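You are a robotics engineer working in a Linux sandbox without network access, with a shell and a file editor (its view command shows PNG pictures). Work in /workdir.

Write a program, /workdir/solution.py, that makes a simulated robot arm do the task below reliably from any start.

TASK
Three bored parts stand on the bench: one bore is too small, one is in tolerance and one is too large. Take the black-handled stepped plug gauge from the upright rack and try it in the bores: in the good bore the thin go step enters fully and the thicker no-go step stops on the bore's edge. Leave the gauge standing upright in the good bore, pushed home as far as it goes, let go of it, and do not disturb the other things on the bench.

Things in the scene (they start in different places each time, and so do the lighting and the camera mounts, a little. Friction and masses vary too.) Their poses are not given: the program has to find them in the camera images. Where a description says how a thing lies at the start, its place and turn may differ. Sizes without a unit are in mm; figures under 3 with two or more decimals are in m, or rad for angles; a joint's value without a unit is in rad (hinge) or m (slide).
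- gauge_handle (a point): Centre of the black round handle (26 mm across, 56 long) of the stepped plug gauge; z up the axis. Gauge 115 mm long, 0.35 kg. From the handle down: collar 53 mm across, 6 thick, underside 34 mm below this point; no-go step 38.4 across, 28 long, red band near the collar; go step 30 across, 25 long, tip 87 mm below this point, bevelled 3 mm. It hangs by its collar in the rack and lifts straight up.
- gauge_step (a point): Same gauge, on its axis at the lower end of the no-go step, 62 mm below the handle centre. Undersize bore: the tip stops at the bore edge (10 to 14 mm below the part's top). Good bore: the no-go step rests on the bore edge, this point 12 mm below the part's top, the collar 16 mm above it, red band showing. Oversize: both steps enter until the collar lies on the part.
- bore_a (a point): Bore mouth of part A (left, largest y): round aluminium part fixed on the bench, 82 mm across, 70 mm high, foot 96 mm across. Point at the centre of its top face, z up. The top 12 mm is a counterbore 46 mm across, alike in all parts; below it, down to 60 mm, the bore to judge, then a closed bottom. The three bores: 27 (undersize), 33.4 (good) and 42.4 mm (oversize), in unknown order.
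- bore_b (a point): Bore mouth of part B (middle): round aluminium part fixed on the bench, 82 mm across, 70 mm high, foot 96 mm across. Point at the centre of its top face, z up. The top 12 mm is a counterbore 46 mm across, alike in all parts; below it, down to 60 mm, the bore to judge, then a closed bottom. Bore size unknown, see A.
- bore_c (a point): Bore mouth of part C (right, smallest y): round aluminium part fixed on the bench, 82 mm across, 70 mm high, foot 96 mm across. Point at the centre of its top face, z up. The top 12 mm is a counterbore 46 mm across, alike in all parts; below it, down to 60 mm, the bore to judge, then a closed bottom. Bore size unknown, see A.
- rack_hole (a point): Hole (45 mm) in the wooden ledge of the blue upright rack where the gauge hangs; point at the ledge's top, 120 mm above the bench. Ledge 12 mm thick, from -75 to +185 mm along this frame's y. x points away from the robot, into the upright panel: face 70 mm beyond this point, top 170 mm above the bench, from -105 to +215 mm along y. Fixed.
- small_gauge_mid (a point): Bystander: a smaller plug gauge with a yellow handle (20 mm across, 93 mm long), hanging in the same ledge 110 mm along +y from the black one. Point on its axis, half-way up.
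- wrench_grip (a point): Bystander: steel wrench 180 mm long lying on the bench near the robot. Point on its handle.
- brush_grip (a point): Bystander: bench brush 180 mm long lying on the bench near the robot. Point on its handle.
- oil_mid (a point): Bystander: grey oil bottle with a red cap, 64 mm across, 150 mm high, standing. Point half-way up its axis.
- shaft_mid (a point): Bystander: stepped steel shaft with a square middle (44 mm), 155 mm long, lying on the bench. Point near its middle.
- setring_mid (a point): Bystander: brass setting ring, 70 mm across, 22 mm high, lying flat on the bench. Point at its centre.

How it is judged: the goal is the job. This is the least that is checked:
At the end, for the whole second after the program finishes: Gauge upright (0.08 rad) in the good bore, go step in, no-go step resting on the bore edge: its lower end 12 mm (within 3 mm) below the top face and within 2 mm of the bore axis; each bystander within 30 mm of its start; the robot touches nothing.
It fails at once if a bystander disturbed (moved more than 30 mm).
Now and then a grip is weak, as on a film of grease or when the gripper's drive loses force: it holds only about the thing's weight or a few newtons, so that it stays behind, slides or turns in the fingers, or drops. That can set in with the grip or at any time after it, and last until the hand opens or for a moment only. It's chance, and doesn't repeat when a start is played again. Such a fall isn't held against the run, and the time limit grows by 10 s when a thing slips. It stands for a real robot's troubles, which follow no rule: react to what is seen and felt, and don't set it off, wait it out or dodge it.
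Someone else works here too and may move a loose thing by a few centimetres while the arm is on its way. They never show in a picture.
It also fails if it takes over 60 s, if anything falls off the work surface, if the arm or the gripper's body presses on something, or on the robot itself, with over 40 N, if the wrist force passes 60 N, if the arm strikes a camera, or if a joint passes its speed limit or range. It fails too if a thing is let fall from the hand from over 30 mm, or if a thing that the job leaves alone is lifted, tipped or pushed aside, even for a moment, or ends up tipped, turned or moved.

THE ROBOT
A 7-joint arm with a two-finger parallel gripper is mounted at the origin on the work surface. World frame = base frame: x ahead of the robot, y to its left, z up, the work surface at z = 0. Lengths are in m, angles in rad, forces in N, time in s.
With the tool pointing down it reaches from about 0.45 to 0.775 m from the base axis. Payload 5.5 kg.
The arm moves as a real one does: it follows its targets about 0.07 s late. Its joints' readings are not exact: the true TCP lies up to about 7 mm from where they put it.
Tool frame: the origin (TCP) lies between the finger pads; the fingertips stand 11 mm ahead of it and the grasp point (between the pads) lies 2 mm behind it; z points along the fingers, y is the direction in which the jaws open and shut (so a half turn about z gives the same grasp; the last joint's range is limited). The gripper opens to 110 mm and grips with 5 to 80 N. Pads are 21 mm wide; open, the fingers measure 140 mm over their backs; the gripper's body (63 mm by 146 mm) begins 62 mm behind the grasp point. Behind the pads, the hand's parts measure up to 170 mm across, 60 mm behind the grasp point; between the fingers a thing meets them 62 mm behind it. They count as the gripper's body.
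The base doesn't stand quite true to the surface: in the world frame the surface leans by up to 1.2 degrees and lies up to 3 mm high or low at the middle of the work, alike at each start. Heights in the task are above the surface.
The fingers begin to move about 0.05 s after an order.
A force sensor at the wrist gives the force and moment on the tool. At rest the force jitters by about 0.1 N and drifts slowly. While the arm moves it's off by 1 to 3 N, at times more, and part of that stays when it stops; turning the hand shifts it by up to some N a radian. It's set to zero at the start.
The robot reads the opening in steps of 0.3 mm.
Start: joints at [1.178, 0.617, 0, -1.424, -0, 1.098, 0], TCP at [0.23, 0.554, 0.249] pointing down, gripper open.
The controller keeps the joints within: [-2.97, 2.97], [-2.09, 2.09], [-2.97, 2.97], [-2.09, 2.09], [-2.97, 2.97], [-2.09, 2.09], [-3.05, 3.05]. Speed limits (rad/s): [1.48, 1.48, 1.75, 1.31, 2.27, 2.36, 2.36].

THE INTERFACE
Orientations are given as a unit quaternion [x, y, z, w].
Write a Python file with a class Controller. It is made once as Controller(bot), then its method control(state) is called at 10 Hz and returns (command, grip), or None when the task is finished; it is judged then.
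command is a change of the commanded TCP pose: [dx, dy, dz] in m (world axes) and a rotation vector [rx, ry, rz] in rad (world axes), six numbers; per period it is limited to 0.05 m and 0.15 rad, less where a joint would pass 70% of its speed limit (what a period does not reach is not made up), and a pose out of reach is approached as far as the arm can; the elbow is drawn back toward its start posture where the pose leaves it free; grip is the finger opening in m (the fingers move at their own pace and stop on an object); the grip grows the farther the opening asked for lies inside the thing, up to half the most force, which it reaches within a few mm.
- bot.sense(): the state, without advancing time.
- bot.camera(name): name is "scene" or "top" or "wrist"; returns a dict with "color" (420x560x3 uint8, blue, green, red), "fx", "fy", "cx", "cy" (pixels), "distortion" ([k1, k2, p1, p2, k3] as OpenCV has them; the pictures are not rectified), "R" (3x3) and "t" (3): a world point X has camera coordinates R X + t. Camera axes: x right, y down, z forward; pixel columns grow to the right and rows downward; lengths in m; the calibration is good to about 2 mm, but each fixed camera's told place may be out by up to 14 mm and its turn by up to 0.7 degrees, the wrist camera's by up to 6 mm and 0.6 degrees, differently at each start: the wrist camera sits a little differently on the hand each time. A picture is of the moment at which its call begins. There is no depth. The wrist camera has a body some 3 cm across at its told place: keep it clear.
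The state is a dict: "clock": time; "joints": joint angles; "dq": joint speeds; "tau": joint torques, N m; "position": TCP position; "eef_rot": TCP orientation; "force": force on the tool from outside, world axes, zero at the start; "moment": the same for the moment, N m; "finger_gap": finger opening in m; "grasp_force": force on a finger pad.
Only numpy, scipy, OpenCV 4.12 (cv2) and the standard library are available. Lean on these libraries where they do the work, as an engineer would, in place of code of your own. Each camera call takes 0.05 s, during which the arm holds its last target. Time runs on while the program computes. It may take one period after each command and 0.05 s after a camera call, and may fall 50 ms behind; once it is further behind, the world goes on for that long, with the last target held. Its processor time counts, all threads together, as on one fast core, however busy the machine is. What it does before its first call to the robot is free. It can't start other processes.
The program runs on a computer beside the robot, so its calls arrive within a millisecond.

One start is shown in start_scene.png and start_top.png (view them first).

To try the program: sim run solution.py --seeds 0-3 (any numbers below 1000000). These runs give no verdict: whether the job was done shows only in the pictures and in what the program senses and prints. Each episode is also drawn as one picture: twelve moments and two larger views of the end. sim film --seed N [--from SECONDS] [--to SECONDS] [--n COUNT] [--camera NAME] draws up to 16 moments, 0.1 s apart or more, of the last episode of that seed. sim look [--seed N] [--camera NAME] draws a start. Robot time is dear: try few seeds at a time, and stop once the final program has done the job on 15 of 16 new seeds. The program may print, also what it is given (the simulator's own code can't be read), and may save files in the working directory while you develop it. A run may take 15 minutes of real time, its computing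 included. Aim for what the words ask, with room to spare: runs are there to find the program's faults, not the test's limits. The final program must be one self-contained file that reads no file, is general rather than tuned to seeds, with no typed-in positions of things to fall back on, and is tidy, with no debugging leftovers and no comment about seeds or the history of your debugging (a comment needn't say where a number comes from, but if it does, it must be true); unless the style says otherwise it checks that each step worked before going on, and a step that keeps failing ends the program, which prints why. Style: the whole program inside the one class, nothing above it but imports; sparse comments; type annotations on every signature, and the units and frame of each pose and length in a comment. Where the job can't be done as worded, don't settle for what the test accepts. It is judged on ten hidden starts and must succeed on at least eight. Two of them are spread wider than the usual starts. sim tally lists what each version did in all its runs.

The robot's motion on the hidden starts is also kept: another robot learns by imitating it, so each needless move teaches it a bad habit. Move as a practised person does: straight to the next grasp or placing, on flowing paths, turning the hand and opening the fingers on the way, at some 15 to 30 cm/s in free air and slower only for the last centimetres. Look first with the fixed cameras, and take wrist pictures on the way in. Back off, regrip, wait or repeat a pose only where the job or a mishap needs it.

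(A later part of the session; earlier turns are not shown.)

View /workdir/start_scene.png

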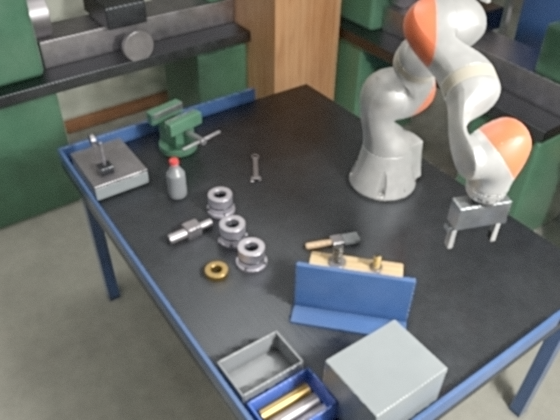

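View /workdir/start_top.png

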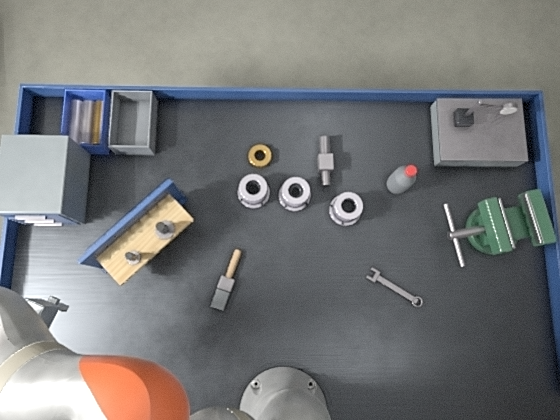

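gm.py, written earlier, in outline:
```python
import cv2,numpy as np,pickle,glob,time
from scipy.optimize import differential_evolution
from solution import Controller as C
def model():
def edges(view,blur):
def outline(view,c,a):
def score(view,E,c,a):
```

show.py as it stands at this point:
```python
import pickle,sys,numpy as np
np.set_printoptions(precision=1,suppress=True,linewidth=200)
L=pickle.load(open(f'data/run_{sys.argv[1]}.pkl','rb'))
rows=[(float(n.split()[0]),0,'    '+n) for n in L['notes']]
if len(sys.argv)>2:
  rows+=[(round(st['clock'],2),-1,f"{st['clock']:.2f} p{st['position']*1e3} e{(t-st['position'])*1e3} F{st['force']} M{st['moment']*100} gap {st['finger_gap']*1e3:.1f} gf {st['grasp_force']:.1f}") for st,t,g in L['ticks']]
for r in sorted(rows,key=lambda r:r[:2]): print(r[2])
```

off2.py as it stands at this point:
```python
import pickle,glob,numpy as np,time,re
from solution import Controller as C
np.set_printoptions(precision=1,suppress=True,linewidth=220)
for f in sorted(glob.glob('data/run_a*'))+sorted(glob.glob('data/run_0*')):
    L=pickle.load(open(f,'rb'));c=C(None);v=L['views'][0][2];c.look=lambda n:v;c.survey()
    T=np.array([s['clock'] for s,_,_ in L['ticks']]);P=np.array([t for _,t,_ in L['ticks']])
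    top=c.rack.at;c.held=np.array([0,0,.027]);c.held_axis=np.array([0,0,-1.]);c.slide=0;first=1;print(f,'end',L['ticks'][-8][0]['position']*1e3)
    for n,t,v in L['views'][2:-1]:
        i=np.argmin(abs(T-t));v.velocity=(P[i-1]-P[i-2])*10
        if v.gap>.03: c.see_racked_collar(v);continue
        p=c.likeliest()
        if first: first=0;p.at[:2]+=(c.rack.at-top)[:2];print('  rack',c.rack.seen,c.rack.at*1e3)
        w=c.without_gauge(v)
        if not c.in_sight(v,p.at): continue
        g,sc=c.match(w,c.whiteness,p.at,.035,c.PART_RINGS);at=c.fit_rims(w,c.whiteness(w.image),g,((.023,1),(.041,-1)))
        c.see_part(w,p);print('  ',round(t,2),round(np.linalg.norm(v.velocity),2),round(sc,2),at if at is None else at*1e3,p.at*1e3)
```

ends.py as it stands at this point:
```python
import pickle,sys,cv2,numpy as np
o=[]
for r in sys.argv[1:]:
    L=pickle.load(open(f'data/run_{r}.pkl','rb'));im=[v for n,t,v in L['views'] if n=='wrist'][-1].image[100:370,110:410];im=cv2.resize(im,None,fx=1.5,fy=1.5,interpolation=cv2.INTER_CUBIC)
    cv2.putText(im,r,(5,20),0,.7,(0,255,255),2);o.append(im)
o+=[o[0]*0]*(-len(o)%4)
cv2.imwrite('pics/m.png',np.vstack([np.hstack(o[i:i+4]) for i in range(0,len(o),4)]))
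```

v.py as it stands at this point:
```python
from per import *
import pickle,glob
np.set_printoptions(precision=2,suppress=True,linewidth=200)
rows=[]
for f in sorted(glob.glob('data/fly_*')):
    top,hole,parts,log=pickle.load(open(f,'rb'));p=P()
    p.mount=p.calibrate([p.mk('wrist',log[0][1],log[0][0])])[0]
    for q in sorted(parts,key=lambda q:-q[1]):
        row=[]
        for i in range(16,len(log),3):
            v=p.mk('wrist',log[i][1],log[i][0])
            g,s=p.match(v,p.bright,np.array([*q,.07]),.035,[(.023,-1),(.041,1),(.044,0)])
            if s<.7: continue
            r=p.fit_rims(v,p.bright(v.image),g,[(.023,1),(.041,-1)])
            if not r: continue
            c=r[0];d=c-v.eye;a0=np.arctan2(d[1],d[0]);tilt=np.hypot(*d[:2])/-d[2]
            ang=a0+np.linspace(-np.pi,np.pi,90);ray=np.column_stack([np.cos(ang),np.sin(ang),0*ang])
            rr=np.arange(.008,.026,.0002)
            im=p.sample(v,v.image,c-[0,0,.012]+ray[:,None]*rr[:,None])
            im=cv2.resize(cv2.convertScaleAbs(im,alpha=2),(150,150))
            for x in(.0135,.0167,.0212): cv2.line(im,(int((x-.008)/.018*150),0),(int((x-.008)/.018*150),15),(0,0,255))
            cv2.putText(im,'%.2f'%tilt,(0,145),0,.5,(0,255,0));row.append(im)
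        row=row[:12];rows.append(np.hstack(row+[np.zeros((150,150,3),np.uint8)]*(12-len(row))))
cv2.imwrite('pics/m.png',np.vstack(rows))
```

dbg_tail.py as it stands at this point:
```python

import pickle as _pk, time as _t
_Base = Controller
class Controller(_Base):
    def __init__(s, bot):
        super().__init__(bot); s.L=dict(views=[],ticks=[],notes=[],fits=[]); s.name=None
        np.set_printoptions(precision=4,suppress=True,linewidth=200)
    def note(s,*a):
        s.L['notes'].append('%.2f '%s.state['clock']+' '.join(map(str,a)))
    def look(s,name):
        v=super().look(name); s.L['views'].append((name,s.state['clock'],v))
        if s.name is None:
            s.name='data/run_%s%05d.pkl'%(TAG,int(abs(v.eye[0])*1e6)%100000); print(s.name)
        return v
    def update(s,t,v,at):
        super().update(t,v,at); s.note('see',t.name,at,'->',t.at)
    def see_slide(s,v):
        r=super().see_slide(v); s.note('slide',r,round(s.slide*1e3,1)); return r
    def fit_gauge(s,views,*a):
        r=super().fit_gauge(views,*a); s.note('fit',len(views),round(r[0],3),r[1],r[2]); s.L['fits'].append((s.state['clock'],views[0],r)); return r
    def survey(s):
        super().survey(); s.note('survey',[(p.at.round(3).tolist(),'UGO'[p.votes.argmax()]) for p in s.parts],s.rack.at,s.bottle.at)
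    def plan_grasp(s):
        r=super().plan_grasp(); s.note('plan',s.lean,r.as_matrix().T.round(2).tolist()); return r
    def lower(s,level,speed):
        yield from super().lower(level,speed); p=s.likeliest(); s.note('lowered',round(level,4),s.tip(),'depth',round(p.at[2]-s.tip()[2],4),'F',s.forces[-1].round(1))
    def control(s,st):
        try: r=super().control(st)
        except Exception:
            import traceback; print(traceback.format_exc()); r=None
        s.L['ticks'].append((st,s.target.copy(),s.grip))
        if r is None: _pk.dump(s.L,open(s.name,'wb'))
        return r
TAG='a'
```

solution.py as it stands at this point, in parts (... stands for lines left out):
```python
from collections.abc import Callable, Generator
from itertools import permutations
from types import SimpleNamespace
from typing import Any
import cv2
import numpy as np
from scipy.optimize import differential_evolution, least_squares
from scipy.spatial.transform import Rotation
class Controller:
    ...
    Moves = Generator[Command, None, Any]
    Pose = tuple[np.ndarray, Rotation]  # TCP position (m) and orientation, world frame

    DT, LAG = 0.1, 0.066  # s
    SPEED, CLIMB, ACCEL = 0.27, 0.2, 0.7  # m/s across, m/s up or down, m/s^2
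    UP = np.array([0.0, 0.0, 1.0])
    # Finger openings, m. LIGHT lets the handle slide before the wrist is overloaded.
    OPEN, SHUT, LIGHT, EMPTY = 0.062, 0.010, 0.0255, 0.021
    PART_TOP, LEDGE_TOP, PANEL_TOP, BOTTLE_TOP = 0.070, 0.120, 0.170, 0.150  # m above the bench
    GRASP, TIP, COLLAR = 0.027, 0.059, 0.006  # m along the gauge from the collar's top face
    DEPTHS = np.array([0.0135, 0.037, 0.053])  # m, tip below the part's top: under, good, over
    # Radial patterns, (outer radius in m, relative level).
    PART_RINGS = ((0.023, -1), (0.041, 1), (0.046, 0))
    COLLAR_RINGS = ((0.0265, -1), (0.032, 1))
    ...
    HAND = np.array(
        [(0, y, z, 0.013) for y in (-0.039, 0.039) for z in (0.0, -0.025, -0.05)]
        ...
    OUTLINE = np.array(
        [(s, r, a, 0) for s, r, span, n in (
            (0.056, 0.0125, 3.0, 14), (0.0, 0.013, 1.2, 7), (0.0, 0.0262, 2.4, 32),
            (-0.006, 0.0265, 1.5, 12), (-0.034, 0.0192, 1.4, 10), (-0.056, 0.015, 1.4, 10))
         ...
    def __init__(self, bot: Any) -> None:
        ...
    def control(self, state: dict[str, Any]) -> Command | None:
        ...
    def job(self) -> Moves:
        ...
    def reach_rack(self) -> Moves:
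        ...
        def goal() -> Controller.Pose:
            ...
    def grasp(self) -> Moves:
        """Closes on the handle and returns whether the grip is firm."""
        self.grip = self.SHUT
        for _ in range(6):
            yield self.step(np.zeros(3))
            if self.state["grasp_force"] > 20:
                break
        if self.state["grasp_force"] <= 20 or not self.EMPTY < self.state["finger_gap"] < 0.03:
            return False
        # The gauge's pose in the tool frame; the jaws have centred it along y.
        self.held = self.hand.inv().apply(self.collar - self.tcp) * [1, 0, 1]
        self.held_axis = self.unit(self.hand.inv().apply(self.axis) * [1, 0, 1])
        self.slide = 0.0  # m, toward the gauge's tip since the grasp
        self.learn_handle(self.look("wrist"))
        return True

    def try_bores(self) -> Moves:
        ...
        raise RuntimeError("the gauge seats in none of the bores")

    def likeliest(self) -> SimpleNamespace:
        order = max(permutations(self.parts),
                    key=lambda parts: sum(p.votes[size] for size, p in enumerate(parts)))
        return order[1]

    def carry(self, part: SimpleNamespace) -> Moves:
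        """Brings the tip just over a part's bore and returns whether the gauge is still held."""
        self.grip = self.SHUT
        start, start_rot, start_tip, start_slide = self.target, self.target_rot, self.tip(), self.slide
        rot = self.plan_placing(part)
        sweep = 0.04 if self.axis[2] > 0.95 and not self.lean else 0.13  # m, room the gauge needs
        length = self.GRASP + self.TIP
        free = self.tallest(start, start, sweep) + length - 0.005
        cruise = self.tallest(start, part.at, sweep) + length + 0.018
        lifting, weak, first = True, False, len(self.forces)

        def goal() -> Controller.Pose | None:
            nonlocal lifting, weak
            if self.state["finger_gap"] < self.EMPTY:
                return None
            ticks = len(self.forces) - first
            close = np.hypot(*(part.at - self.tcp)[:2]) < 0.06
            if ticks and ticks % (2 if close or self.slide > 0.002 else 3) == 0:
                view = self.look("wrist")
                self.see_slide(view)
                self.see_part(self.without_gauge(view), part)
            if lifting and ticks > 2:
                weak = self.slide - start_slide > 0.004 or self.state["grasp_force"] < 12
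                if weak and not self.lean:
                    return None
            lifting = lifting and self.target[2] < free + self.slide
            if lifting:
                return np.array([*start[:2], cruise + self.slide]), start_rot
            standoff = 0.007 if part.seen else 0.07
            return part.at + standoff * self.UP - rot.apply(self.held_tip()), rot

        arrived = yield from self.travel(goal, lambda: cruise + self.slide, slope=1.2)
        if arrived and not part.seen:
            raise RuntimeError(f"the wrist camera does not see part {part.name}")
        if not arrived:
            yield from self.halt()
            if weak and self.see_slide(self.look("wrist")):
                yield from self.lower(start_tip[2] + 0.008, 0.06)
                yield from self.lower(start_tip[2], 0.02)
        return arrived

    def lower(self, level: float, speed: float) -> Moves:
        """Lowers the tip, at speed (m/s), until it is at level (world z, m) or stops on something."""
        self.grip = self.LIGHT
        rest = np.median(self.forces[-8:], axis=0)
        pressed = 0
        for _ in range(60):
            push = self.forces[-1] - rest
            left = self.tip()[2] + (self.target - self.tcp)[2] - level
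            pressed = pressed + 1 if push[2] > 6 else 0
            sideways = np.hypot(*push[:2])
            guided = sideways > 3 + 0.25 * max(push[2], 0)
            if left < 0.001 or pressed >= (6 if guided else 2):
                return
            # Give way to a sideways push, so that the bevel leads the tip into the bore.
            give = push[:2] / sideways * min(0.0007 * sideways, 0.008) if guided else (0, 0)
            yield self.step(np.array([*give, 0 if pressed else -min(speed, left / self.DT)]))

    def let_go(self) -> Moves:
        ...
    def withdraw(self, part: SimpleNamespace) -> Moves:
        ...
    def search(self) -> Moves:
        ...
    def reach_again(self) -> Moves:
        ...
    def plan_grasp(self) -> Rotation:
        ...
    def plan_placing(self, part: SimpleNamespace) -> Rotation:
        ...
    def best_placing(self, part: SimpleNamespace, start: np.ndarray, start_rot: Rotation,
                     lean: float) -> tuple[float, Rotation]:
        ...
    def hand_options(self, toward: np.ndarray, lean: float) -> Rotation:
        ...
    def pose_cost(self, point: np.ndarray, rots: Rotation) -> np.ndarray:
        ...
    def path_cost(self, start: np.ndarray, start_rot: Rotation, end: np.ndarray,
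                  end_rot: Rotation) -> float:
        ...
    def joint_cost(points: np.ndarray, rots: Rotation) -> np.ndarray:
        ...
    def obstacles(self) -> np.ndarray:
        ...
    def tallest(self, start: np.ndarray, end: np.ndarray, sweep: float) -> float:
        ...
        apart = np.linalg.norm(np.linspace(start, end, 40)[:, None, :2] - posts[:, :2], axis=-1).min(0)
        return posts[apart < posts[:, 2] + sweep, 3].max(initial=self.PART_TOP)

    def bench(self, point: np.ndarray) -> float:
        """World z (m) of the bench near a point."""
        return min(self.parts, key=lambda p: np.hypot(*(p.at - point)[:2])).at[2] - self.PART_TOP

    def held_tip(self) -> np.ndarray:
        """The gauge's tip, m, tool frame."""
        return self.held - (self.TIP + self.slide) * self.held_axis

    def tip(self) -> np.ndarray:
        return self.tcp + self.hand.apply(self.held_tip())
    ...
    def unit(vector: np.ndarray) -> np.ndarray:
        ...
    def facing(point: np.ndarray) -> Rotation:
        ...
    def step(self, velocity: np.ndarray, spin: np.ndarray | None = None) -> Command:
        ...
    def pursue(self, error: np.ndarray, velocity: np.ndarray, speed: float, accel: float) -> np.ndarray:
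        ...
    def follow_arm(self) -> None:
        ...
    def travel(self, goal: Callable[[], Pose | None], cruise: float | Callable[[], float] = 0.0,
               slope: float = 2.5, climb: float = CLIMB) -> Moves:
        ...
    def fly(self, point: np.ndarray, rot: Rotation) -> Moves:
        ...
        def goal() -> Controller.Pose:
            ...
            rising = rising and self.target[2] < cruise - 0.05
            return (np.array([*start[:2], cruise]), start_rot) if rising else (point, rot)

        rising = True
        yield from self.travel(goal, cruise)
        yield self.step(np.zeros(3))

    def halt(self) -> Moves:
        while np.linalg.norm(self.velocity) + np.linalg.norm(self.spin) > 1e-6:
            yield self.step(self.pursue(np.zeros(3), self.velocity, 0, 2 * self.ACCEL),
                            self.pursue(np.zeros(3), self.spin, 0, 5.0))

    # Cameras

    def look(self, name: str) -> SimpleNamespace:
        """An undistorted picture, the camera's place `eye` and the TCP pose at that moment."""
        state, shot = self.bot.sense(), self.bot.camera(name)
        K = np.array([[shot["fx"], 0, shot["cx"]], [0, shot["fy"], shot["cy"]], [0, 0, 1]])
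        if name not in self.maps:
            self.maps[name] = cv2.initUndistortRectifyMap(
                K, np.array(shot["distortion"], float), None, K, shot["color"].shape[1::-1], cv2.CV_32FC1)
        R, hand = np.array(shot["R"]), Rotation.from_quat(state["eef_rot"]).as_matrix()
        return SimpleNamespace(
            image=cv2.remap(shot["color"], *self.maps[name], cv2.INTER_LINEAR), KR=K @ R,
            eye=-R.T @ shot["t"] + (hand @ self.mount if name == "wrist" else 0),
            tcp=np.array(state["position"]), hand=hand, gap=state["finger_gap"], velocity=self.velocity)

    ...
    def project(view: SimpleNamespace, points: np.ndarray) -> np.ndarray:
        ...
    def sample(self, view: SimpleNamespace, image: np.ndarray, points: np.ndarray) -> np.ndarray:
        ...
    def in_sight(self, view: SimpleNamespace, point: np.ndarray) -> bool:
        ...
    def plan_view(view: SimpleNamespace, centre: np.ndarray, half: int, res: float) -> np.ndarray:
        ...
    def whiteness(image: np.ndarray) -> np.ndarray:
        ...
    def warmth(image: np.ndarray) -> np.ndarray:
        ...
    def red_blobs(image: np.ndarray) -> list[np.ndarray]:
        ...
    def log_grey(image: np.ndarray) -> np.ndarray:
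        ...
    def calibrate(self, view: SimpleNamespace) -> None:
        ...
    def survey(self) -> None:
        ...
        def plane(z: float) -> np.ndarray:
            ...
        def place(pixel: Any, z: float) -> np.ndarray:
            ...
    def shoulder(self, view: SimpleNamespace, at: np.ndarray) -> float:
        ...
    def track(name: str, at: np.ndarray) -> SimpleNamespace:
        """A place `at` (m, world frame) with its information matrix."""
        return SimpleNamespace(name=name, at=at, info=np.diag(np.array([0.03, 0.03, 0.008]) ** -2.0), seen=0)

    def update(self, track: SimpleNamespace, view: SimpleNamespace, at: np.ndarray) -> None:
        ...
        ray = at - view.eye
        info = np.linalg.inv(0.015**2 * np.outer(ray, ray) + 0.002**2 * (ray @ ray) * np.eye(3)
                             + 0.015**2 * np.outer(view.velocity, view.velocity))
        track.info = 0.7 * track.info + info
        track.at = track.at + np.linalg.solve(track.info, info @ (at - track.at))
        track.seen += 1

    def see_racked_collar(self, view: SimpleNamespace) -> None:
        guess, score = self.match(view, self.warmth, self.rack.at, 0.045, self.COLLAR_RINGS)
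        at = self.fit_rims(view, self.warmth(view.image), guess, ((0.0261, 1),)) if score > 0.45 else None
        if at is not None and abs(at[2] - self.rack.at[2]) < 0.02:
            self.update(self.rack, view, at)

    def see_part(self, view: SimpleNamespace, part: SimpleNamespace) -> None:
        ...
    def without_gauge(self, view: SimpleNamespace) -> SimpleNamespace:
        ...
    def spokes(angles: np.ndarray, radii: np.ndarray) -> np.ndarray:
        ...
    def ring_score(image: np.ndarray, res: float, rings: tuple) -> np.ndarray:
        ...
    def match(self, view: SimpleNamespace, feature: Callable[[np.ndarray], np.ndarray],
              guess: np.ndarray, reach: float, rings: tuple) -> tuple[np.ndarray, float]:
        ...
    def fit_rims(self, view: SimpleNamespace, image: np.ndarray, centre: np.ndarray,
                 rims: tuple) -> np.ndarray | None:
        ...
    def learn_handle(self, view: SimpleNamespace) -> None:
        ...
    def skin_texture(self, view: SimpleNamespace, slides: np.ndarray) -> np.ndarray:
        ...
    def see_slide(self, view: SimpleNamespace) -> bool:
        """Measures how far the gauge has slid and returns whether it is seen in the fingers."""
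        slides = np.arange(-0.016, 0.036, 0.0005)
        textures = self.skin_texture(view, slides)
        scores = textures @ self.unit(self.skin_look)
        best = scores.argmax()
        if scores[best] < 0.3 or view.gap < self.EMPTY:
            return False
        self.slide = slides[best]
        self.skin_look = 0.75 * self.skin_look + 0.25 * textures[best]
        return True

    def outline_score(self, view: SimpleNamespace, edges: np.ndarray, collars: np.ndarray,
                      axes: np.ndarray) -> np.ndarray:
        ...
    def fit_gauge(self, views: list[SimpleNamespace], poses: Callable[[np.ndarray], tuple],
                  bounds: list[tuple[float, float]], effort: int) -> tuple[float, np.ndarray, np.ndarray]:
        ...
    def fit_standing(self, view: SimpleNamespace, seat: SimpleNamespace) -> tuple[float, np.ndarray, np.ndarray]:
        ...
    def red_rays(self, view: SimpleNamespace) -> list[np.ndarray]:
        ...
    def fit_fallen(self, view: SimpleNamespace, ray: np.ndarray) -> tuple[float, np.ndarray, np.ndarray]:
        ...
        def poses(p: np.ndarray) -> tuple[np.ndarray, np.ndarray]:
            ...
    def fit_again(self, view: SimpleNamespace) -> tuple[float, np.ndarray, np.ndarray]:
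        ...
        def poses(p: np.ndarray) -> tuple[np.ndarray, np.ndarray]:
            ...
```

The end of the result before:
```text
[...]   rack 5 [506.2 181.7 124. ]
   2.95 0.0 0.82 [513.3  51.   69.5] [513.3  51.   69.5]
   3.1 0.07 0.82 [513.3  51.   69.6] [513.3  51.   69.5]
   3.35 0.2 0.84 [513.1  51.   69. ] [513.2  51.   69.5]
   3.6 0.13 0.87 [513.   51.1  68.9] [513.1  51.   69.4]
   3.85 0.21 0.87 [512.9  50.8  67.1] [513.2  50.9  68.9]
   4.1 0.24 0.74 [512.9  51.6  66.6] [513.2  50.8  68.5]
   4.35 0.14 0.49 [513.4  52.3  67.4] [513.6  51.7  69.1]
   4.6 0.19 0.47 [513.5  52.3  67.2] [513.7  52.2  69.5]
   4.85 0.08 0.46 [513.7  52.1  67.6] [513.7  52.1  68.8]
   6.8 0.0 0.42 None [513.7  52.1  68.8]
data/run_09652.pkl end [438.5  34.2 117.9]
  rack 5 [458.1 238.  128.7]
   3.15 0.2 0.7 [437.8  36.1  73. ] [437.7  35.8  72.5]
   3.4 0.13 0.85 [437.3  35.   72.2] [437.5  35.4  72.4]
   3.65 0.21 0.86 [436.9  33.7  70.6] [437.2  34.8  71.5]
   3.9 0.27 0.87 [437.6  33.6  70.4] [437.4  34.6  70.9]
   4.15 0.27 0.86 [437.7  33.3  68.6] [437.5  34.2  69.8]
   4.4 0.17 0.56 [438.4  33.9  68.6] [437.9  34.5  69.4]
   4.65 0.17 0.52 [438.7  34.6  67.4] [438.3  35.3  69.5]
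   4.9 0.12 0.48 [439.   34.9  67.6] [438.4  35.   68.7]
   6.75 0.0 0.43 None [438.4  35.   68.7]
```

```bash
cd /workdir; python - <<'E'
s=open('solution.py').read()
def rep(a,b):
    global s
    assert s.count(a)==1,a
    s=s.replace(a,b)
a=s.index('        """A place `at`');b=s.index('    def see_racked_collar')
s=s[:a]+'''        """A place `at` (m, world frame), the pictures' `delay` (s) and their information matrix."""
        return SimpleNamespace(name=name, at=at, delay=0.0, seen=0,
                               info=np.diag(np.array([0.03, 0.03, 0.008, 0.012]) ** -2.0))

    def update(self, track: SimpleNamespace, view: SimpleNamespace, at: np.ndarray) -> None:
        """Blends in a sighting. Its bearing is better than its range, and motion blur shifts it."""
        ray = at - view.eye
        motion = view.velocity + np.cross(view.spin, at - view.tcp)
        noise = (0.015**2 * np.outer(ray, ray) + 0.002**2 * (ray @ ray) * np.eye(3)
                 + 0.004**2 * np.outer(motion, motion))
        H = np.column_stack([np.eye(3), motion])
        gain = H.T @ np.linalg.inv(noise)
        track.info = 0.7 * track.info + gain @ H
        change = np.linalg.solve(track.info, gain @ (at - track.at - track.delay * motion))
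        track.at, track.delay = track.at + change[:3], track.delay + change[3]
        track.seen += 1

'''+s[b:]
rep('''gap=state["finger_gap"], velocity=self.velocity)''','''gap=state["finger_gap"],
            velocity=self.velocity, spin=self.spin)''')
open('solution.py','w').write(s)
s=open('off2.py').read()
s=s.replace("v.velocity=(P[i-1]-P[i-2])*10","v.velocity=(P[i-1]-P[i-2])*10;from scipy.spatial.transform import Rotation as R;Q=[R.from_quat(L['ticks'][j][0]['eef_rot']) for j in(i-1,i+1)];v.spin=(Q[1]*Q[0].inv()).as_rotvec()*5").replace("p.at*1e3)","p.at*1e3,round(p.delay*1e3))").replace("c.rack.at*1e3)","c.rack.at*1e3,round(c.rack.delay*1e3))")
open('off2.py','w').write(s)
E
python off2.py
```

```text
data/run_a07851.pkl end [ 561.1 -197.6  121.6]
  rack 4 [538.7 270.8 124.3] -1
   4.55 0.27 0.36 [ 559.9 -197.3   72.2] [ 567.3 -192.9   70. ] 0
   4.9 0.27 0.84 [ 560.5 -197.4   72.8] [ 560.5 -197.5   72.4] 0
   5.25 0.27 0.82 [ 560.6 -197.8   71.9] [ 560.6 -197.2   72. ] 2
   5.6 0.17 0.45 [ 561.  -197.3   70.7] [ 560.7 -196.6   71.4] 6
   5.95 0.07 0.42 [ 561.  -197.6   71.6] [ 560.8 -197.4   71.3] 2
   7.3 0.0 0.41 None [ 560.8 -197.4   71.3] 2
data/run_a12116.pkl end [ 476.4 -161.8  121.8]
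  rack 4 [627.4 244.1 125.2] 2
   4.5 0.27 0.48 [ 475.4 -160.8   74.3] [ 480.6 -162.5   70. ] 0
   4.85 0.27 0.89 [ 476.2 -161.2   74.7] [ 475.8 -161.6   74. ] 0
   5.2 0.27 0.88 [ 476.  -162.2   73.2] [ 476.5 -161.1   73.3] 4
   5.55 0.19 0.49 [ 476.4 -162.3   73.1] [ 476.7 -160.9   72.9] 7
   5.9 0.15 0.43 [ 476.3 -161.9   71.1] [ 476.2 -161.8   72. ] 4
   7.55 0.0 0.41 None [ 476.2 -161.8   72. ] 4
data/run_a89742.pkl end [ 595.7 -260.   121.7]
  rack 4 [497.1 246.2 124.8] 9
   4.9 0.27 0.84 [ 593.8 -261.5   73.5] [ 593.7 -261.6   73. ] 0
   5.25 0.27 0.84 [ 594.5 -262.1   71.7] [ 594.3 -260.    72. ] 7
   5.6 0.2 0.73 [ 595.  -258.6   71.2] [ 594.7 -254.6   73.4] 23
   5.95 0.16 0.43 [ 595.5 -255.8   67.5] [ 594.9 -255.2   71.5] 23
   7.6 0.0 0.39 None [ 594.9 -255.2   71.5] 23
data/run_a93193.pkl end [478.1  -5.1 117.1]
  rack 4 [537.5 269.7 124. ] -1
   3.85 0.27 0.85 [476.2  -5.4  69.3] [476.2  -5.3  69.4] 0
   4.2 0.27 0.86 [477.   -5.3  69.2] [477.4  -4.   69.2] 5
   4.55 0.21 0.57 [478.   -5.2  69.7] [478.3  -2.7  69. ] 12
   4.9 0.18 0.47 [478.2  -5.2  68.9] [477.6  -4.8  68.4] 5
   5.25 0.01 0.46 [478.4  -5.5  68.6] [477.8  -5.2  67.9] 3
   6.7 0.0 0.44 None [477.8  -5.2  67.9] 3
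data/run_01012.pkl end [ 409.4 -236.1  117.9]
  rack 6 [461.6 273.  123.4] -2
   4.75 0.27 0.42 [ 407.6 -238.    68.5] [ 401.  -234.7   70. ] 0
   5.0 0.27 0.87 [ 408.8 -236.4   71.2] [ 408.7 -236.5   71. ] 0
   5.25 0.27 0.88 [ 409.1 -236.5   71.2] [ 409.1 -236.2   71. ] 1
   5.5 0.27 0.88 [ 409.  -236.4   71. ] [ 409.1 -236.2   71.1] 1
   5.75 0.19 0.74 [ 409.5 -235.9   72.8] [ 409.4 -235.6   71.9] 2
   6.0 0.16 0.52 [ 409.5 -236.1   71.9] [ 409.4 -235.8   71.8] 2
   6.25 0.12 0.47 [ 409.5 -236.3   71.8] [ 409.3 -236.2   71.6] 0
   8.2 0.0 0.41 None [ 409.3 -236.2   71.6] 0
data/run_04334.pkl end [513.7  52.  114.2]
  rack 5 [506.1 181.7 124. ] 0
   2.95 0.0 0.82 [513.3  51.   69.5] [513.3  51.   69.6] 0
   3.1 0.07 0.82 [513.3  50.9  69.5] [513.3  51.   69.5] 0
   3.35 0.2 0.84 [513.1  51.   69. ] [513.2  51.   69.5] -2
   3.6 0.13 0.87 [513.   51.1  68.9] [513.1  51.   69.5] -2
   3.85 0.21 0.87 [512.9  50.8  67.2] [513.1  50.7  69.1] -3
   4.1 0.24 0.74 [512.7  51.7  66.8] [513.1  50.6  69. ] -5
   4.35 0.14 0.49 [513.4  52.3  67.3] [513.8  52.1  70.1] 0
   4.6 0.19 0.47 [513.5  52.3  67.1] [513.8  52.3  69.7] 3
   4.85 0.08 0.46 [513.6  52.1  67.6] [513.8  52.1  69.1] 3
   6.8 0.0 0.42 None [513.8  52.1  69.1] 3
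data/run_09652.pkl end [438.5  34.2 117.9]
  rack 5 [457.5 237.9 126.1] 7
   3.15 0.2 0.7 [437.8  36.   72.9] [437.7  35.7  72.4] 1
   3.4 0.13 0.85 [437.4  35.1  72.3] [437.5  35.3  72.2] 1
   3.65 0.21 0.86 [436.9  33.6  70.4] [437.4  34.8  71.2] 3
   3.9 0.27 0.87 [437.6  33.6  70.4] [437.9  35.2  70.8] 6
   4.15 0.27 0.85 [437.7  33.3  68.6] [438.5  36.1  70.6] 10
   4.4 0.17 0.56 [438.3  33.9  68.4] [438.7  36.3  69.9] 13
   4.65 0.17 0.52 [438.7  34.7  67.4] [438.4  35.5  69.2] 11
   4.9 0.12 0.48 [439.   34.9  67.7] [438.5  35.1  68.6] 11
   6.75 0.0 0.43 None [438.5  35.1  68.6] 11
```

```bash
cd /workdir; cat > fault_tail.py <<'E'

_B2=Controller
class Controller(_B2):
    done=False;n=0
    def survey(s):
        super().survey();s.h=int(abs(s.rack.at[0])*1e6);s.mode=MODES[s.h%len(MODES)];print('mode',s.mode)
        if s.mode in('under','over'):
            g=s.likeliest();o=max(s.parts,key=lambda p:p.votes[0 if s.mode=='under' else 2]);g.votes,o.votes=o.votes,g.votes
    def control(s,st):
        r=super().control(st)
        if r is None or s.done or not hasattr(s,'skin'): return r
        s.n+=1;c,g=r
        if g==s.OPEN: s.done=True
        elif s.mode=='drop':
            k=7+s.h//7%10
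            if k<=s.n<k+4: g=.0265
        elif s.mode=='stay': g=.02598
        elif s.mode=='creep': g=max(g,.02582)
        elif s.mode=='slide':
            if s.n==8+s.h//7%5: g=.02595
        elif s.mode=='early':
            if s.n in(1,2): g=.026
        return c,g
E
cat > go.sh <<'E'
# tag modes seeds
(cat solution.py dbg_tail.py fault_tail.py; echo "TAG='$1'; MODES='$2'.split(',')") > dev.py; sim run dev.py --seeds $3 | grep -v drawn | sed 's/peaks (.*): //' | grep -v printed:
E
cat > fits.py <<'E'
import pickle,sys,cv2,numpy as np
from gm import draw
o=[]
for r in sys.argv[1:]:
  for t,v,(s,c,a) in pickle.load(open(f'data/run_{r}.pkl','rb'))['fits']:
    if s<.24: continue
    try: im=draw(v,c,a,z=3).copy();assert im.shape==(500,450,3)
    except Exception: continue
    cv2.putText(im,'%s %.1f %.2f'%(r,t,s),(5,20),0,.7,(0,255,255),2);o.append(im)
o=o[:16];o+=[o[0]*0]*(-len(o)%4)
cv2.imwrite('pics/m.png',np.vstack([np.hstack(o[i:i+4]) for i in range(0,len(o),4)]))
E
bash go.sh b drop 16-19; for f in data/run_b*; do r=${f:9:6}; echo == $r; python show.py $r | grep -v -e 'see rack' -e 'True 0.0'; done
```

```text
seed 16: ran (7.2 s)
  {'wrist_N': 22.68, 'joint_speed': 0.34}
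    data/run_b82946.pkl
    mode drop
    The gauge stands in the good bore, part A.
seed 17: stopped at 4.43 s: the force at the wrist passed 60 N (4.43 s)
  {'wrist_N': 78.27, 'joint_speed': 0.3}
    data/run_b11217.pkl
    mode drop
seed 18: ran (18.35 s, 0.7 s of it while the program computed)
  {'wrist_N': 20.9, 'joint_speed': 0.59}
    data/run_b00724.pkl
    mode drop
    The gauge is not home and not in the hand: taking it again.
    The gauge stands in the good bore, part A.
seed 19: ran (18.23 s, 1.08 s of it while the program computed)
  {'wrist_N': 21.15, 'joint_speed': 0.7}
    data/run_b15406.pkl
    mode drop
    The gauge is not home and not in the hand: taking it again.
    The gauge stands in the good bore, part A.
4 run
== b00724
    0.00 survey [([0.52, 0.076, 0.07], 'G'), ([0.586, -0.104, 0.07], 'U'), ([0.508, -0.24, 0.07], 'O')] [0.618  0.2303 0.126 ] [ 0.6605 -0.3609  0.15  ]
    3.95 see A [0.5166 0.065  0.0695] -> [0.5167 0.065  0.0696]
    4.30 see A [0.5176 0.0647 0.0693] -> [0.518  0.0656 0.0695]
    4.65 slide False 0.0
    4.90 slide False 0.0
    4.90 see A [0.519  0.0654 0.0641] -> [0.5196 0.0668 0.0678]
    5.35 see A [0.5192 0.0658 0.0668] -> [0.5193 0.0661 0.0671]
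    5.35 fit 1 0.167 [ 0.5863 -0.1145  0.0848] [-0.0144  0.0376  0.9992]
    6.30 see A [0.5197 0.0655 0.0662] -> [0.5195 0.0659 0.0672]
    6.30 see B [ 0.5864 -0.1172  0.0717] -> [ 0.5864 -0.1173  0.0714]
    6.30 fit 1 0.214 [0.6135 0.2196 0.1268] [-0.0339  0.0357  0.9988]
    6.30 fit 1 0.399 [ 0.4113 -0.1141  0.0343] [0.4708 0.8596 0.1987]
    6.30 plan 1.0 [[0.45, 0.82, -0.36], [0.88, -0.48, 0.0], [-0.17, -0.32, -0.93]]
    10.21 fit 2 0.484 [ 0.4122 -0.1118  0.0298] [0.4873 0.8495 0.2022]
    14.07 see A [0.5204 0.0675 0.0673] -> [0.5198 0.0659 0.0679]
    14.32 see A [0.5199 0.0666 0.0678] -> [0.5197 0.0659 0.0676]
    14.57 see A [0.5195 0.066  0.0678] -> [0.5196 0.0659 0.0678]
    14.82 see A [0.519  0.0659 0.0677] -> [0.5194 0.0659 0.0679]
    15.78 lowered 0.0369 [0.5195 0.0657 0.0381] depth 0.0298 F [ 1.  -1.1 -4. ]
    16.18 lowered 0.0229 [0.5198 0.0664 0.0318] depth 0.0361 F [ 3.7 -0.9 20.1]
    16.18 slide True -2.0
    16.93 fit 1 0.563 [0.5191 0.0676 0.0916] [ 0.0033 -0.0115  0.9999]
== b15406
    0.00 survey [([0.494, 0.146, 0.07], 'G'), ([0.484, -0.038, 0.07], 'U'), ([0.502, -0.354, 0.07], 'O')] [0.5165 0.3307 0.126 ] [ 0.7242 -0.3101  0.15  ]
    2.95 see A [0.4869 0.1278 0.0701] -> [0.4869 0.1278 0.0701]
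    3.30 see A [0.4861 0.1264 0.0675] -> [0.4867 0.1275 0.0689]
    3.65 slide False 0.0
    3.65 see A [0.4866 0.123  0.066 ] -> [0.4877 0.1278 0.0663]
    4.40 see A [0.4895 0.1289 0.0668] -> [0.4887 0.129  0.0658]
    4.40 see B [ 0.474  -0.0562  0.0712] -> [ 0.4739 -0.0563  0.071 ]
    5.05 see A [0.4897 0.1289 0.0661] -> [0.489  0.129  0.0657]
    5.05 see B [ 0.4741 -0.0562  0.0706] -> [ 0.4741 -0.0561  0.0712]
    5.05 fit 1 0.238 [0.5091 0.3149 0.123 ] [-0.0399 -0.0132  0.9991]
    5.86 see A [0.4913 0.1284 0.0685] -> [0.4901 0.1289 0.0682]
    5.86 see B [ 0.4748 -0.057   0.071 ] -> [ 0.4745 -0.0561  0.0717]
    5.86 fit 1 0.113 [0.5132 0.3224 0.1239] [ 0.0398 -0.0399  0.9984]
    7.11 see A [0.4939 0.1298 0.0665] -> [0.491  0.1289 0.0685]
    7.11 see B [ 0.4773 -0.0576  0.0706] -> [ 0.4756 -0.0572  0.0704]
    7.11 fit 1 0.213 [0.4939 0.1329 0.0707] [-0.0333 -0.0394  0.9987]
    7.11 fit 1 0.154 [ 0.4964 -0.3622  0.0856] [ 0.0398 -0.0397  0.9984]
    8.60 see B [ 0.475  -0.0546  0.0688] -> [ 0.4759 -0.0563  0.0707]
    8.60 fit 1 0.072 [0.495  0.1329 0.0815] [0.0268 0.0399 0.9988]
    8.60 fit 1 0.191 [ 0.4941 -0.367   0.0721] [ 0.0392 -0.0363  0.9986]
    8.60 fit 1 0.243 [0.4947 0.2058 0.0344] [-0.9028 -0.3659  0.2259]
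    8.60 fit 1 0.426 [0.5043 0.2289 0.0528] [-0.0125 -0.0038  0.9999]
    8.60 plan 0.0 [[-0.58, -0.81, -0.01], [-0.81, 0.58, -0.01], [0.01, 0.0, -1.0]]
    11.55 fit 2 0.375 [0.5027 0.2296 0.0572] [-0.      0.0168  0.9999]
    14.08 see A [0.4899 0.1281 0.0681] -> [0.4907 0.129  0.0689]
    14.33 see A [0.4902 0.1291 0.0677] -> [0.4906 0.129  0.0688]
    14.58 see A [0.4899 0.1289 0.067 ] -> [0.4905 0.129  0.0689]
    15.63 lowered 0.0379 [0.4902 0.1289 0.0392] depth 0.0297 F [ 0.2 -0.  -4.2]
    16.13 lowered 0.0239 [0.4909 0.1292 0.0305] depth 0.0384 F [-1.3  2.3 20.6]
    16.13 slide True -1.5
    16.88 fit 1 0.43 [0.4896 0.128  0.0947] [0.0129 0.0064 0.9999]
== b82946
    0.00 survey [([0.528, 0.04, 0.07], 'G'), ([0.534, -0.158, 0.07], 'O'), ([0.464, -0.274, 0.07], 'U')] [0.4846 0.1638 0.126 ] [ 0.6787 -0.4068  0.15  ]
    3.35 see A [0.5384 0.0481 0.0701] -> [0.5384 0.0481 0.07  ]
    3.70 see A [0.5384 0.048  0.0696] -> [0.5384 0.0481 0.0699]
    4.15 see A [0.5385 0.0488 0.0693] -> [0.5387 0.0489 0.0706]
    4.40 slide True 5.5
    4.40 see A [0.5387 0.0489 0.0676] -> [0.5387 0.0493 0.07  ]
    4.65 slide False 5.5
    5.10 lowered 0.039 [0.5389 0.0495 0.0638] depth 0.0061 F [-0.5  2.   8.6]
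    5.10 slide True 35.5
    5.85 fit 1 0.481 [0.5391 0.0489 0.092 ] [0.0129 0.0032 0.9999]
```

```bash
cd /workdir; sim film --seed 17 --from 3.4 --to 4.5 --n 12 --camera wrist;  sim film --seed 18 --from 8 --to 17 --n 16
```

```text
picture: /workdir/pics/part_0_17.png
picture: /workdir/pics/part_1_18.png
```

View /workdir/pics/part_0_17.png

View /workdir/pics/part_1_18.png

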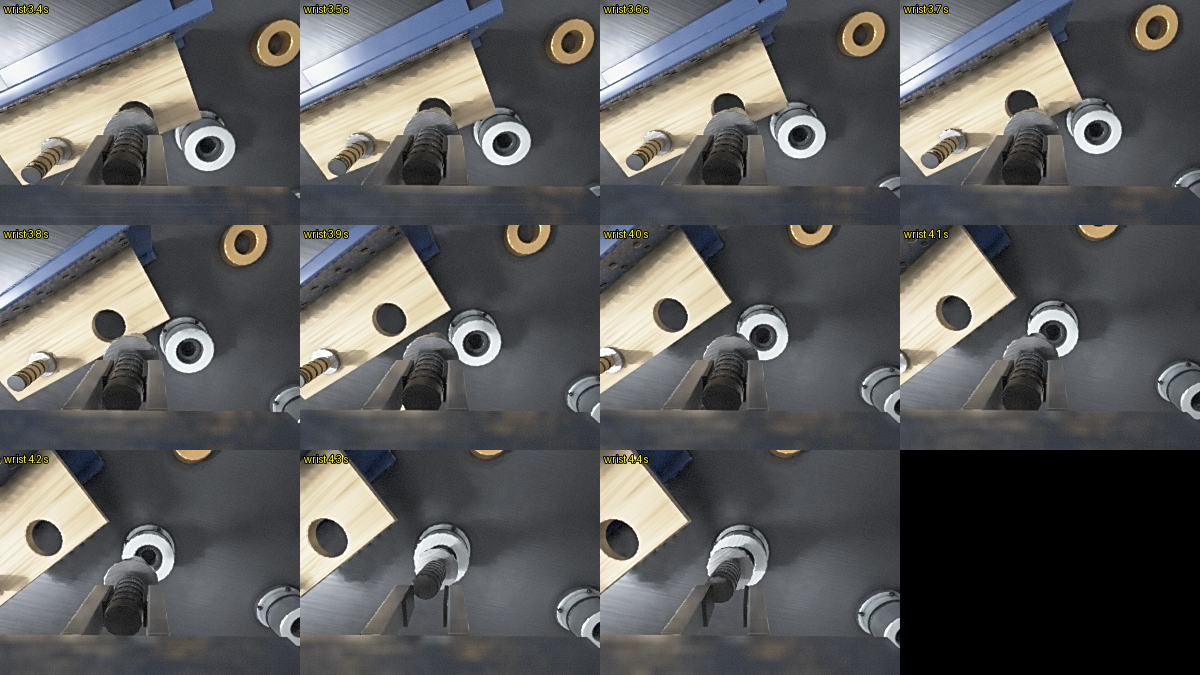

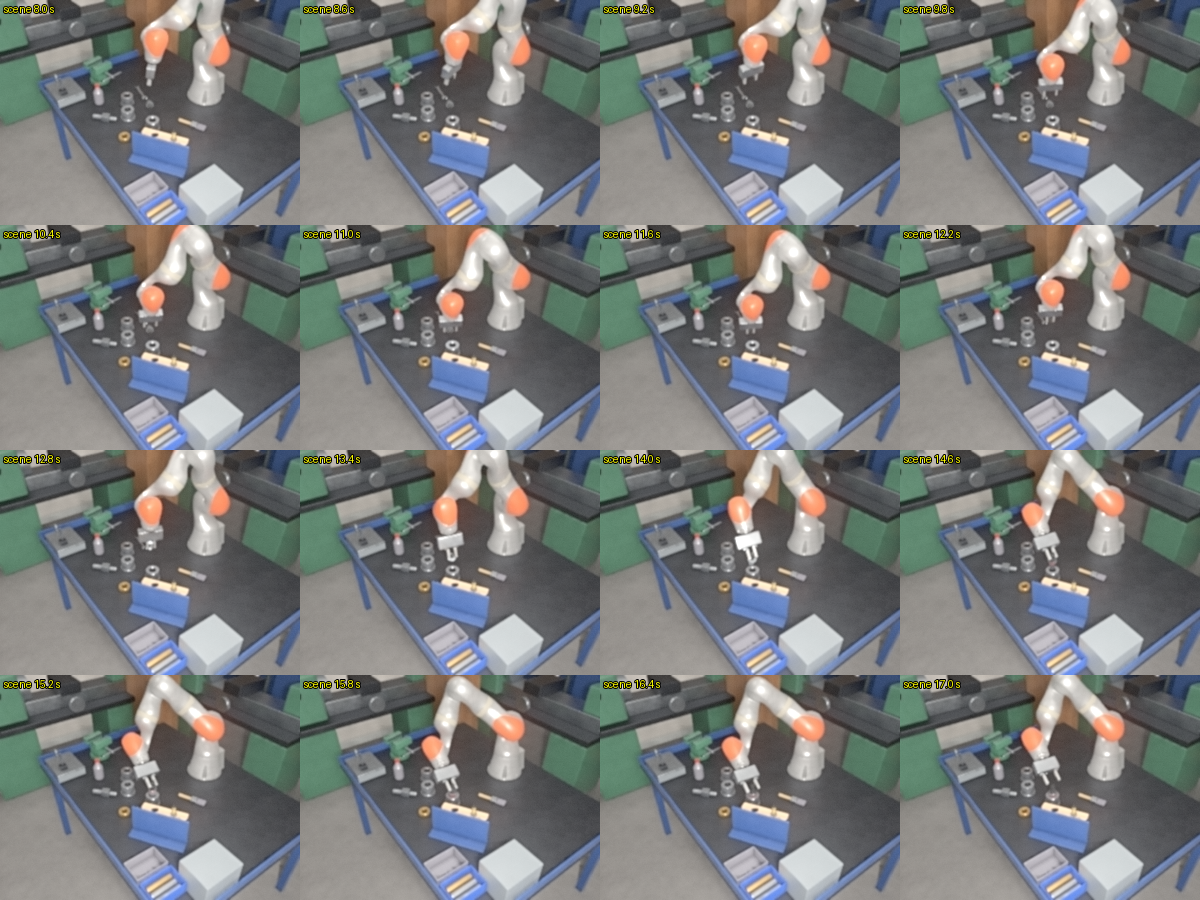

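```bash
cd /workdir; python - <<'E'
s=open('solution.py').read()
def rep(a,b):
    global s
    assert s.count(a)==1,a
    s=s.replace(a,b)
a=s.index('    def carry(');b=s.index('    def lower(')
s=s[:a]+'''    def carry(self, part: SimpleNamespace) -> Moves:
        """Brings the tip just over a part's bore. Returns False if the gauge must be taken again."""
        self.grip = self.SHUT
        start, start_rot, start_slide, start_level = self.target, self.target_rot, self.slide, self.tip()[2]
        rot = self.plan_placing(part)
        stood = self.axis[2] > 0.95 and not self.lean
        sweep = 0.04 if stood else 0.13  # m of room that the gauge needs to either side
        length = self.GRASP + self.TIP
        free = self.tallest(start, start, sweep) + length - 0.005  # TCP z from which it may move across
        cruise = self.tallest(start, part.at, sweep) + length + 0.018
        ticks, lifting, weak = -1, True, False

        def goal() -> Controller.Pose | None:
            nonlocal ticks, lifting, weak
            ticks += 1
            if ticks and not self.holding():
                return None
            watchful = self.slide > 0.002 or np.hypot(*(part.at - self.tcp)[:2]) < 0.06
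            if ticks and ticks % (2 if watchful else 3) == 0:
                view = self.look("wrist")
                if not self.see_slide(view) and stood:
                    return None
                self.see_part(self.without_gauge(view), part)
            if lifting and stood and ticks > 2:
                if weak := self.slide - start_slide > 0.004 or self.state["grasp_force"] < 12:
                    return None
            lifting = lifting and self.target[2] < free + self.slide
            if lifting:
                return np.array([*start[:2], cruise + self.slide]), start_rot
            standoff = 0.007 if part.seen else 0.07
            return part.at + standoff * self.UP - rot.apply(self.held_tip()), rot

        for _ in range(4):
            if (yield from self.travel(goal, lambda: cruise + self.slide, slope=1.2)):
                if not part.seen:
                    raise RuntimeError(f"the wrist camera does not see part {part.name}")
                return True
            yield from self.halt()
            seen = self.see_slide(self.look("wrist"))
            if not self.holding():
                return False
            if lifting and stood and (weak or not seen):
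                yield from self.lower(start_level + 0.008, 0.06)
                yield from self.lower(start_level, 0.02)
                return False
        raise RuntimeError("the gauge has shifted in the fingers and cannot be followed")

'''+s[b:]
rep('''    def held_tip(self)''','''    def holding(self) -> bool:
        return self.state["grasp_force"] > 0.5 and self.EMPTY < self.state["finger_gap"] < 0.03

    def held_tip(self)''')
rep('''if self.state["grasp_force"] <= 20 or not self.EMPTY < self.state["finger_gap"] < 0.03:''','''if self.state["grasp_force"] <= 20 or not self.holding():''')
rep("0.0255, 0.021","0.0255, 0.024")
rep('''    def halt(self) -> Moves:
''','''    def halt(self) -> Moves:
        """Stops, taking back any descent at once: a dropped gauge may stand below the fingers."""
        if self.velocity[2] < 0:
            yield self.step(self.velocity * [0.5, 0.5, -0.8])
''')
rep('''            if left < 0.001 or pressed >= (6 if guided else 2):''','''            if left < 0.001 or pressed >= (6 if guided else 2) or not self.holding():''')
rep("np.arange(-0.016, 0.036, 0.0005)","np.arange(-0.016, 0.04, 0.0005)")
open('solution.py','w').write(s)
E
sed -i 's/if r is None: _pk.dump/if r is None or np.linalg.norm(st["force"])>35: _pk.dump/' dbg_tail.py
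bash go.sh c drop 17; bash go.sh c stay 20;  bash go.sh c early 21; bash go.sh c creep 22; bash go.sh c slide 23; bash go.sh c under 24; bash go.sh c over 25;  for f in $(ls -tr data/run_c*); do r=${f:9:6}; echo == $r; python show.py $r | grep -v -e 'see ' -e 'True 0.0' -e survey; done
```

```text
seed 17: stopped at 8.46 s: the force at the wrist passed 60 N (8.46 s, 0.67 s of it while the program computed)
  {'wrist_N': 60.5, 'joint_speed': 0.34}
    data/run_c11217.pkl
    mode drop
    The gauge is not home and not in the hand: taking it again.
1 run
seed 20: ran (11.3 s, 0.3 s of it while the program computed)
  {'wrist_N': 22.6, 'joint_speed': 0.49}
    data/run_c10537.pkl
    mode stay
    The gauge is not home and not in the hand: taking it again.
    The gauge stands in the good bore, part B.
1 run
seed 21: ran (11.13 s, 0.28 s of it while the program computed)
  {'wrist_N': 22.97, 'joint_speed': 0.3}
    data/run_c09452.pkl
    mode early
    The gauge is not home and not in the hand: taking it again.
    The gauge stands in the good bore, part B.
1 run
seed 22: ran (12.84 s, 0.34 s of it while the program computed)
  {'wrist_N': 21.65, 'joint_speed': 0.46}
    data/run_c76897.pkl
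    mode creep
    The gauge is not home and not in the hand: taking it again.
    The gauge stands in the good bore, part C.
1 run
seed 23: ran (9.2 s, 0.05 s of it while the program computed)
  {'wrist_N': 24.46, 'joint_speed': 0.29}
    data/run_c99547.pkl
    mode slide
    The gauge stands in the good bore, part B.
1 run
seed 24: ran (10.62 s, 0.07 s of it while the program computed)
  {'wrist_N': 25.74, 'joint_speed': 0.38}
    data/run_c96067.pkl
    mode under
    Part C: the go step stops.
    Part C: the go step stops.
    Stopped: the wrist camera does not see part B.
1 run
seed 25: ran (17.05 s, 0.55 s of it while the program computed)
  {'wrist_N': 54.72, 'joint_speed': 0.34}
    data/run_c83079.pkl
    mode over
    Part C: the no-go step enters.
    The gauge is not home and not in the hand: taking it again.
    Part A: the go step stops.
    Stopped: the hand ran into something.
1 run
== c10537
    3.70 slide True 28.0
    3.85 fit 1 0.409 [0.5735 0.2102 0.1208] [0.0058 0.0083 0.9999]
    3.85 plan 0.0 [[-0.94, -0.34, 0.01], [-0.34, 0.94, -0.01], [-0.01, -0.01, -1.0]]
    3.85 fit 2 0.419 [0.5745 0.2098 0.1258] [0.0383 0.0386 0.9985]
    8.90 lowered 0.0389 [ 0.4077 -0.1541  0.0402] depth 0.0297 F [-0.6 -1.6 -2.8]
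    9.20 lowered 0.0249 [ 0.4087 -0.1543  0.0354] depth 0.0345 F [ 4.5  1.5 21.6]
    9.20 slide True -0.5
    9.95 fit 1 0.426 [ 0.4084 -0.1546  0.0946] [0.0101 0.0183 0.9998]
== c09452
    3.35 slide True 17.0
    3.60 slide True 17.0
    4.05 lowered 0.0735 [0.5061 0.1987 0.0762] depth -0.0062 F [-1.  -0.4 -2.7]
    4.45 lowered 0.0655 [0.5061 0.1987 0.0668] depth 0.0032 F [ 0.1 -0.4 -2.1]
    4.55 fit 1 0.404 [0.5062 0.1985 0.1254] [0.0091 0.0255 0.9996]
    4.55 plan 0.0 [[-0.93, -0.37, 0.02], [-0.37, 0.93, -0.02], [-0.01, -0.03, -1.0]]
    4.55 fit 2 0.417 [0.5068 0.1983 0.1273] [0.0108 0.0275 0.9996]
    8.73 lowered 0.0392 [ 0.5791 -0.066   0.0405] depth 0.0297 F [-0.2 -0.3 -4. ]
    9.03 lowered 0.0252 [ 0.58   -0.0657  0.036 ] depth 0.0342 F [ 0.1  5.3 23.9]
    9.03 slide True -1.0
    9.78 fit 1 0.468 [ 0.5791 -0.0664  0.094 ] [0.001  0.0241 0.9997]
== c76897
    4.15 lowered 0.0744 [0.5263 0.28   0.0764] depth -0.0064 F [ 0.5 -0.4 -3.6]
    4.55 lowered 0.0664 [0.5264 0.28   0.0676] depth 0.0024 F [ 0.1  0.6 -3.5]
    4.65 fit 1 0.392 [0.5271 0.2798 0.1233] [0.0397 0.0169 0.9991]
    4.65 plan 0.0 [[-0.88, -0.47, 0.04], [-0.47, 0.88, 0.0], [-0.04, -0.02, -1.0]]
    4.65 fit 2 0.409 [0.5278 0.2798 0.1251] [0.0622 0.0264 0.9977]
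    10.39 lowered 0.0423 [ 0.3727 -0.3304  0.0438] depth 0.0295 F [ 0.3  0.6 -4.6]
    10.69 lowered 0.0283 [ 0.3736 -0.3312  0.039 ] depth 0.0343 F [ 4.5 -1.7 21.7]
    10.69 slide True -0.5
    11.44 fit 1 0.474 [ 0.3734 -0.3298  0.0981] [-0.0061 -0.0035  1.    ]
== c99547
    4.15 slide True 0.5
    4.50 slide True 0.5
    4.85 slide True 0.5
    5.00 slide True 0.5
    5.25 slide True 0.5
    5.50 slide True 0.5
    6.55 lowered 0.0402 [ 0.6388 -0.106   0.0418] depth 0.0295 F [-1.  -1.4 -3.6]
    7.05 lowered 0.0262 [ 0.6394 -0.1058  0.0331] depth 0.0381 F [-3.9  2.2 22.6]
    7.05 slide True -1.0
    7.80 fit 1 0.402 [ 0.64   -0.106   0.0949] [0.0097 0.0009 1.    ]
== c96067
    6.97 lowered 0.0394 [ 0.554  -0.1743  0.0558] depth 0.0146 F [-0.8 -1.6 23.8]
    6.97 slide True -4.0
    7.22 slide True -4.0
    7.97 lowered 0.0391 [ 0.5536 -0.1741  0.0548] depth 0.0153 F [-1.1 -1.8 24.9]
    7.97 slide True -9.5
    8.32 slide True -9.5
    8.68 slide True -9.5
    8.93 slide True -9.5
    9.18 slide True -9.5
== c83079
    4.50 slide True -0.5
    4.85 slide True -0.5
    5.20 slide True -0.5
    5.65 slide True -0.5
    5.90 slide True -0.5
    6.15 slide True -0.5
    7.20 lowered 0.041 [ 0.3865 -0.2643  0.0423] depth 0.0297 F [ 0.4  0.1 -4.1]
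    7.90 lowered 0.027 [ 0.3866 -0.2643  0.0283] depth 0.0437 F [-0.1  0.1 -3.4]
    7.90 slide True -0.5
    8.25 slide True -0.5
    8.60 slide True -0.5
    8.95 slide True -0.5
    9.30 slide True -0.5
    9.65 slide True -0.5
    10.00 slide True -0.5
    10.25 slide True -0.5
    10.50 slide True -0.5
    10.75 slide True -0.5
    11.30 lowered 0.0368 [0.5448 0.0693 0.0629] depth 0.0049 F [-5.2 -7.3 56.5]
    11.30 slide False -0.5
    11.45 fit 1 0.169 [0.5255 0.1762 0.122 ] [-0.0102 -0.0397  0.9992]
    11.45 fit 1 0.356 [0.542  0.0703 0.0788] [ 0.0064 -0.0161  0.9999]
    11.45 plan 0.0 [[-0.13, -0.99, -0.02], [-0.99, 0.13, 0.01], [-0.01, 0.02, -1.0]]
    14.32 fit 2 0.304 [0.5432 0.0681 0.0917] [-0.0031  0.0271  0.9996]
    14.32 plan 0.0 [[-0.14, -0.99, 0.03], [-0.99, 0.14, -0.01], [0.0, -0.03, -1.0]]
    14.32 fit 2 0.347 [0.5433 0.0689 0.0981] [0.0251 0.0775 0.9967]
    15.70 lowered 0.0368 [0.542  0.0643 0.0389] depth 0.0289 F [-8.4  0.4 39.5]
```

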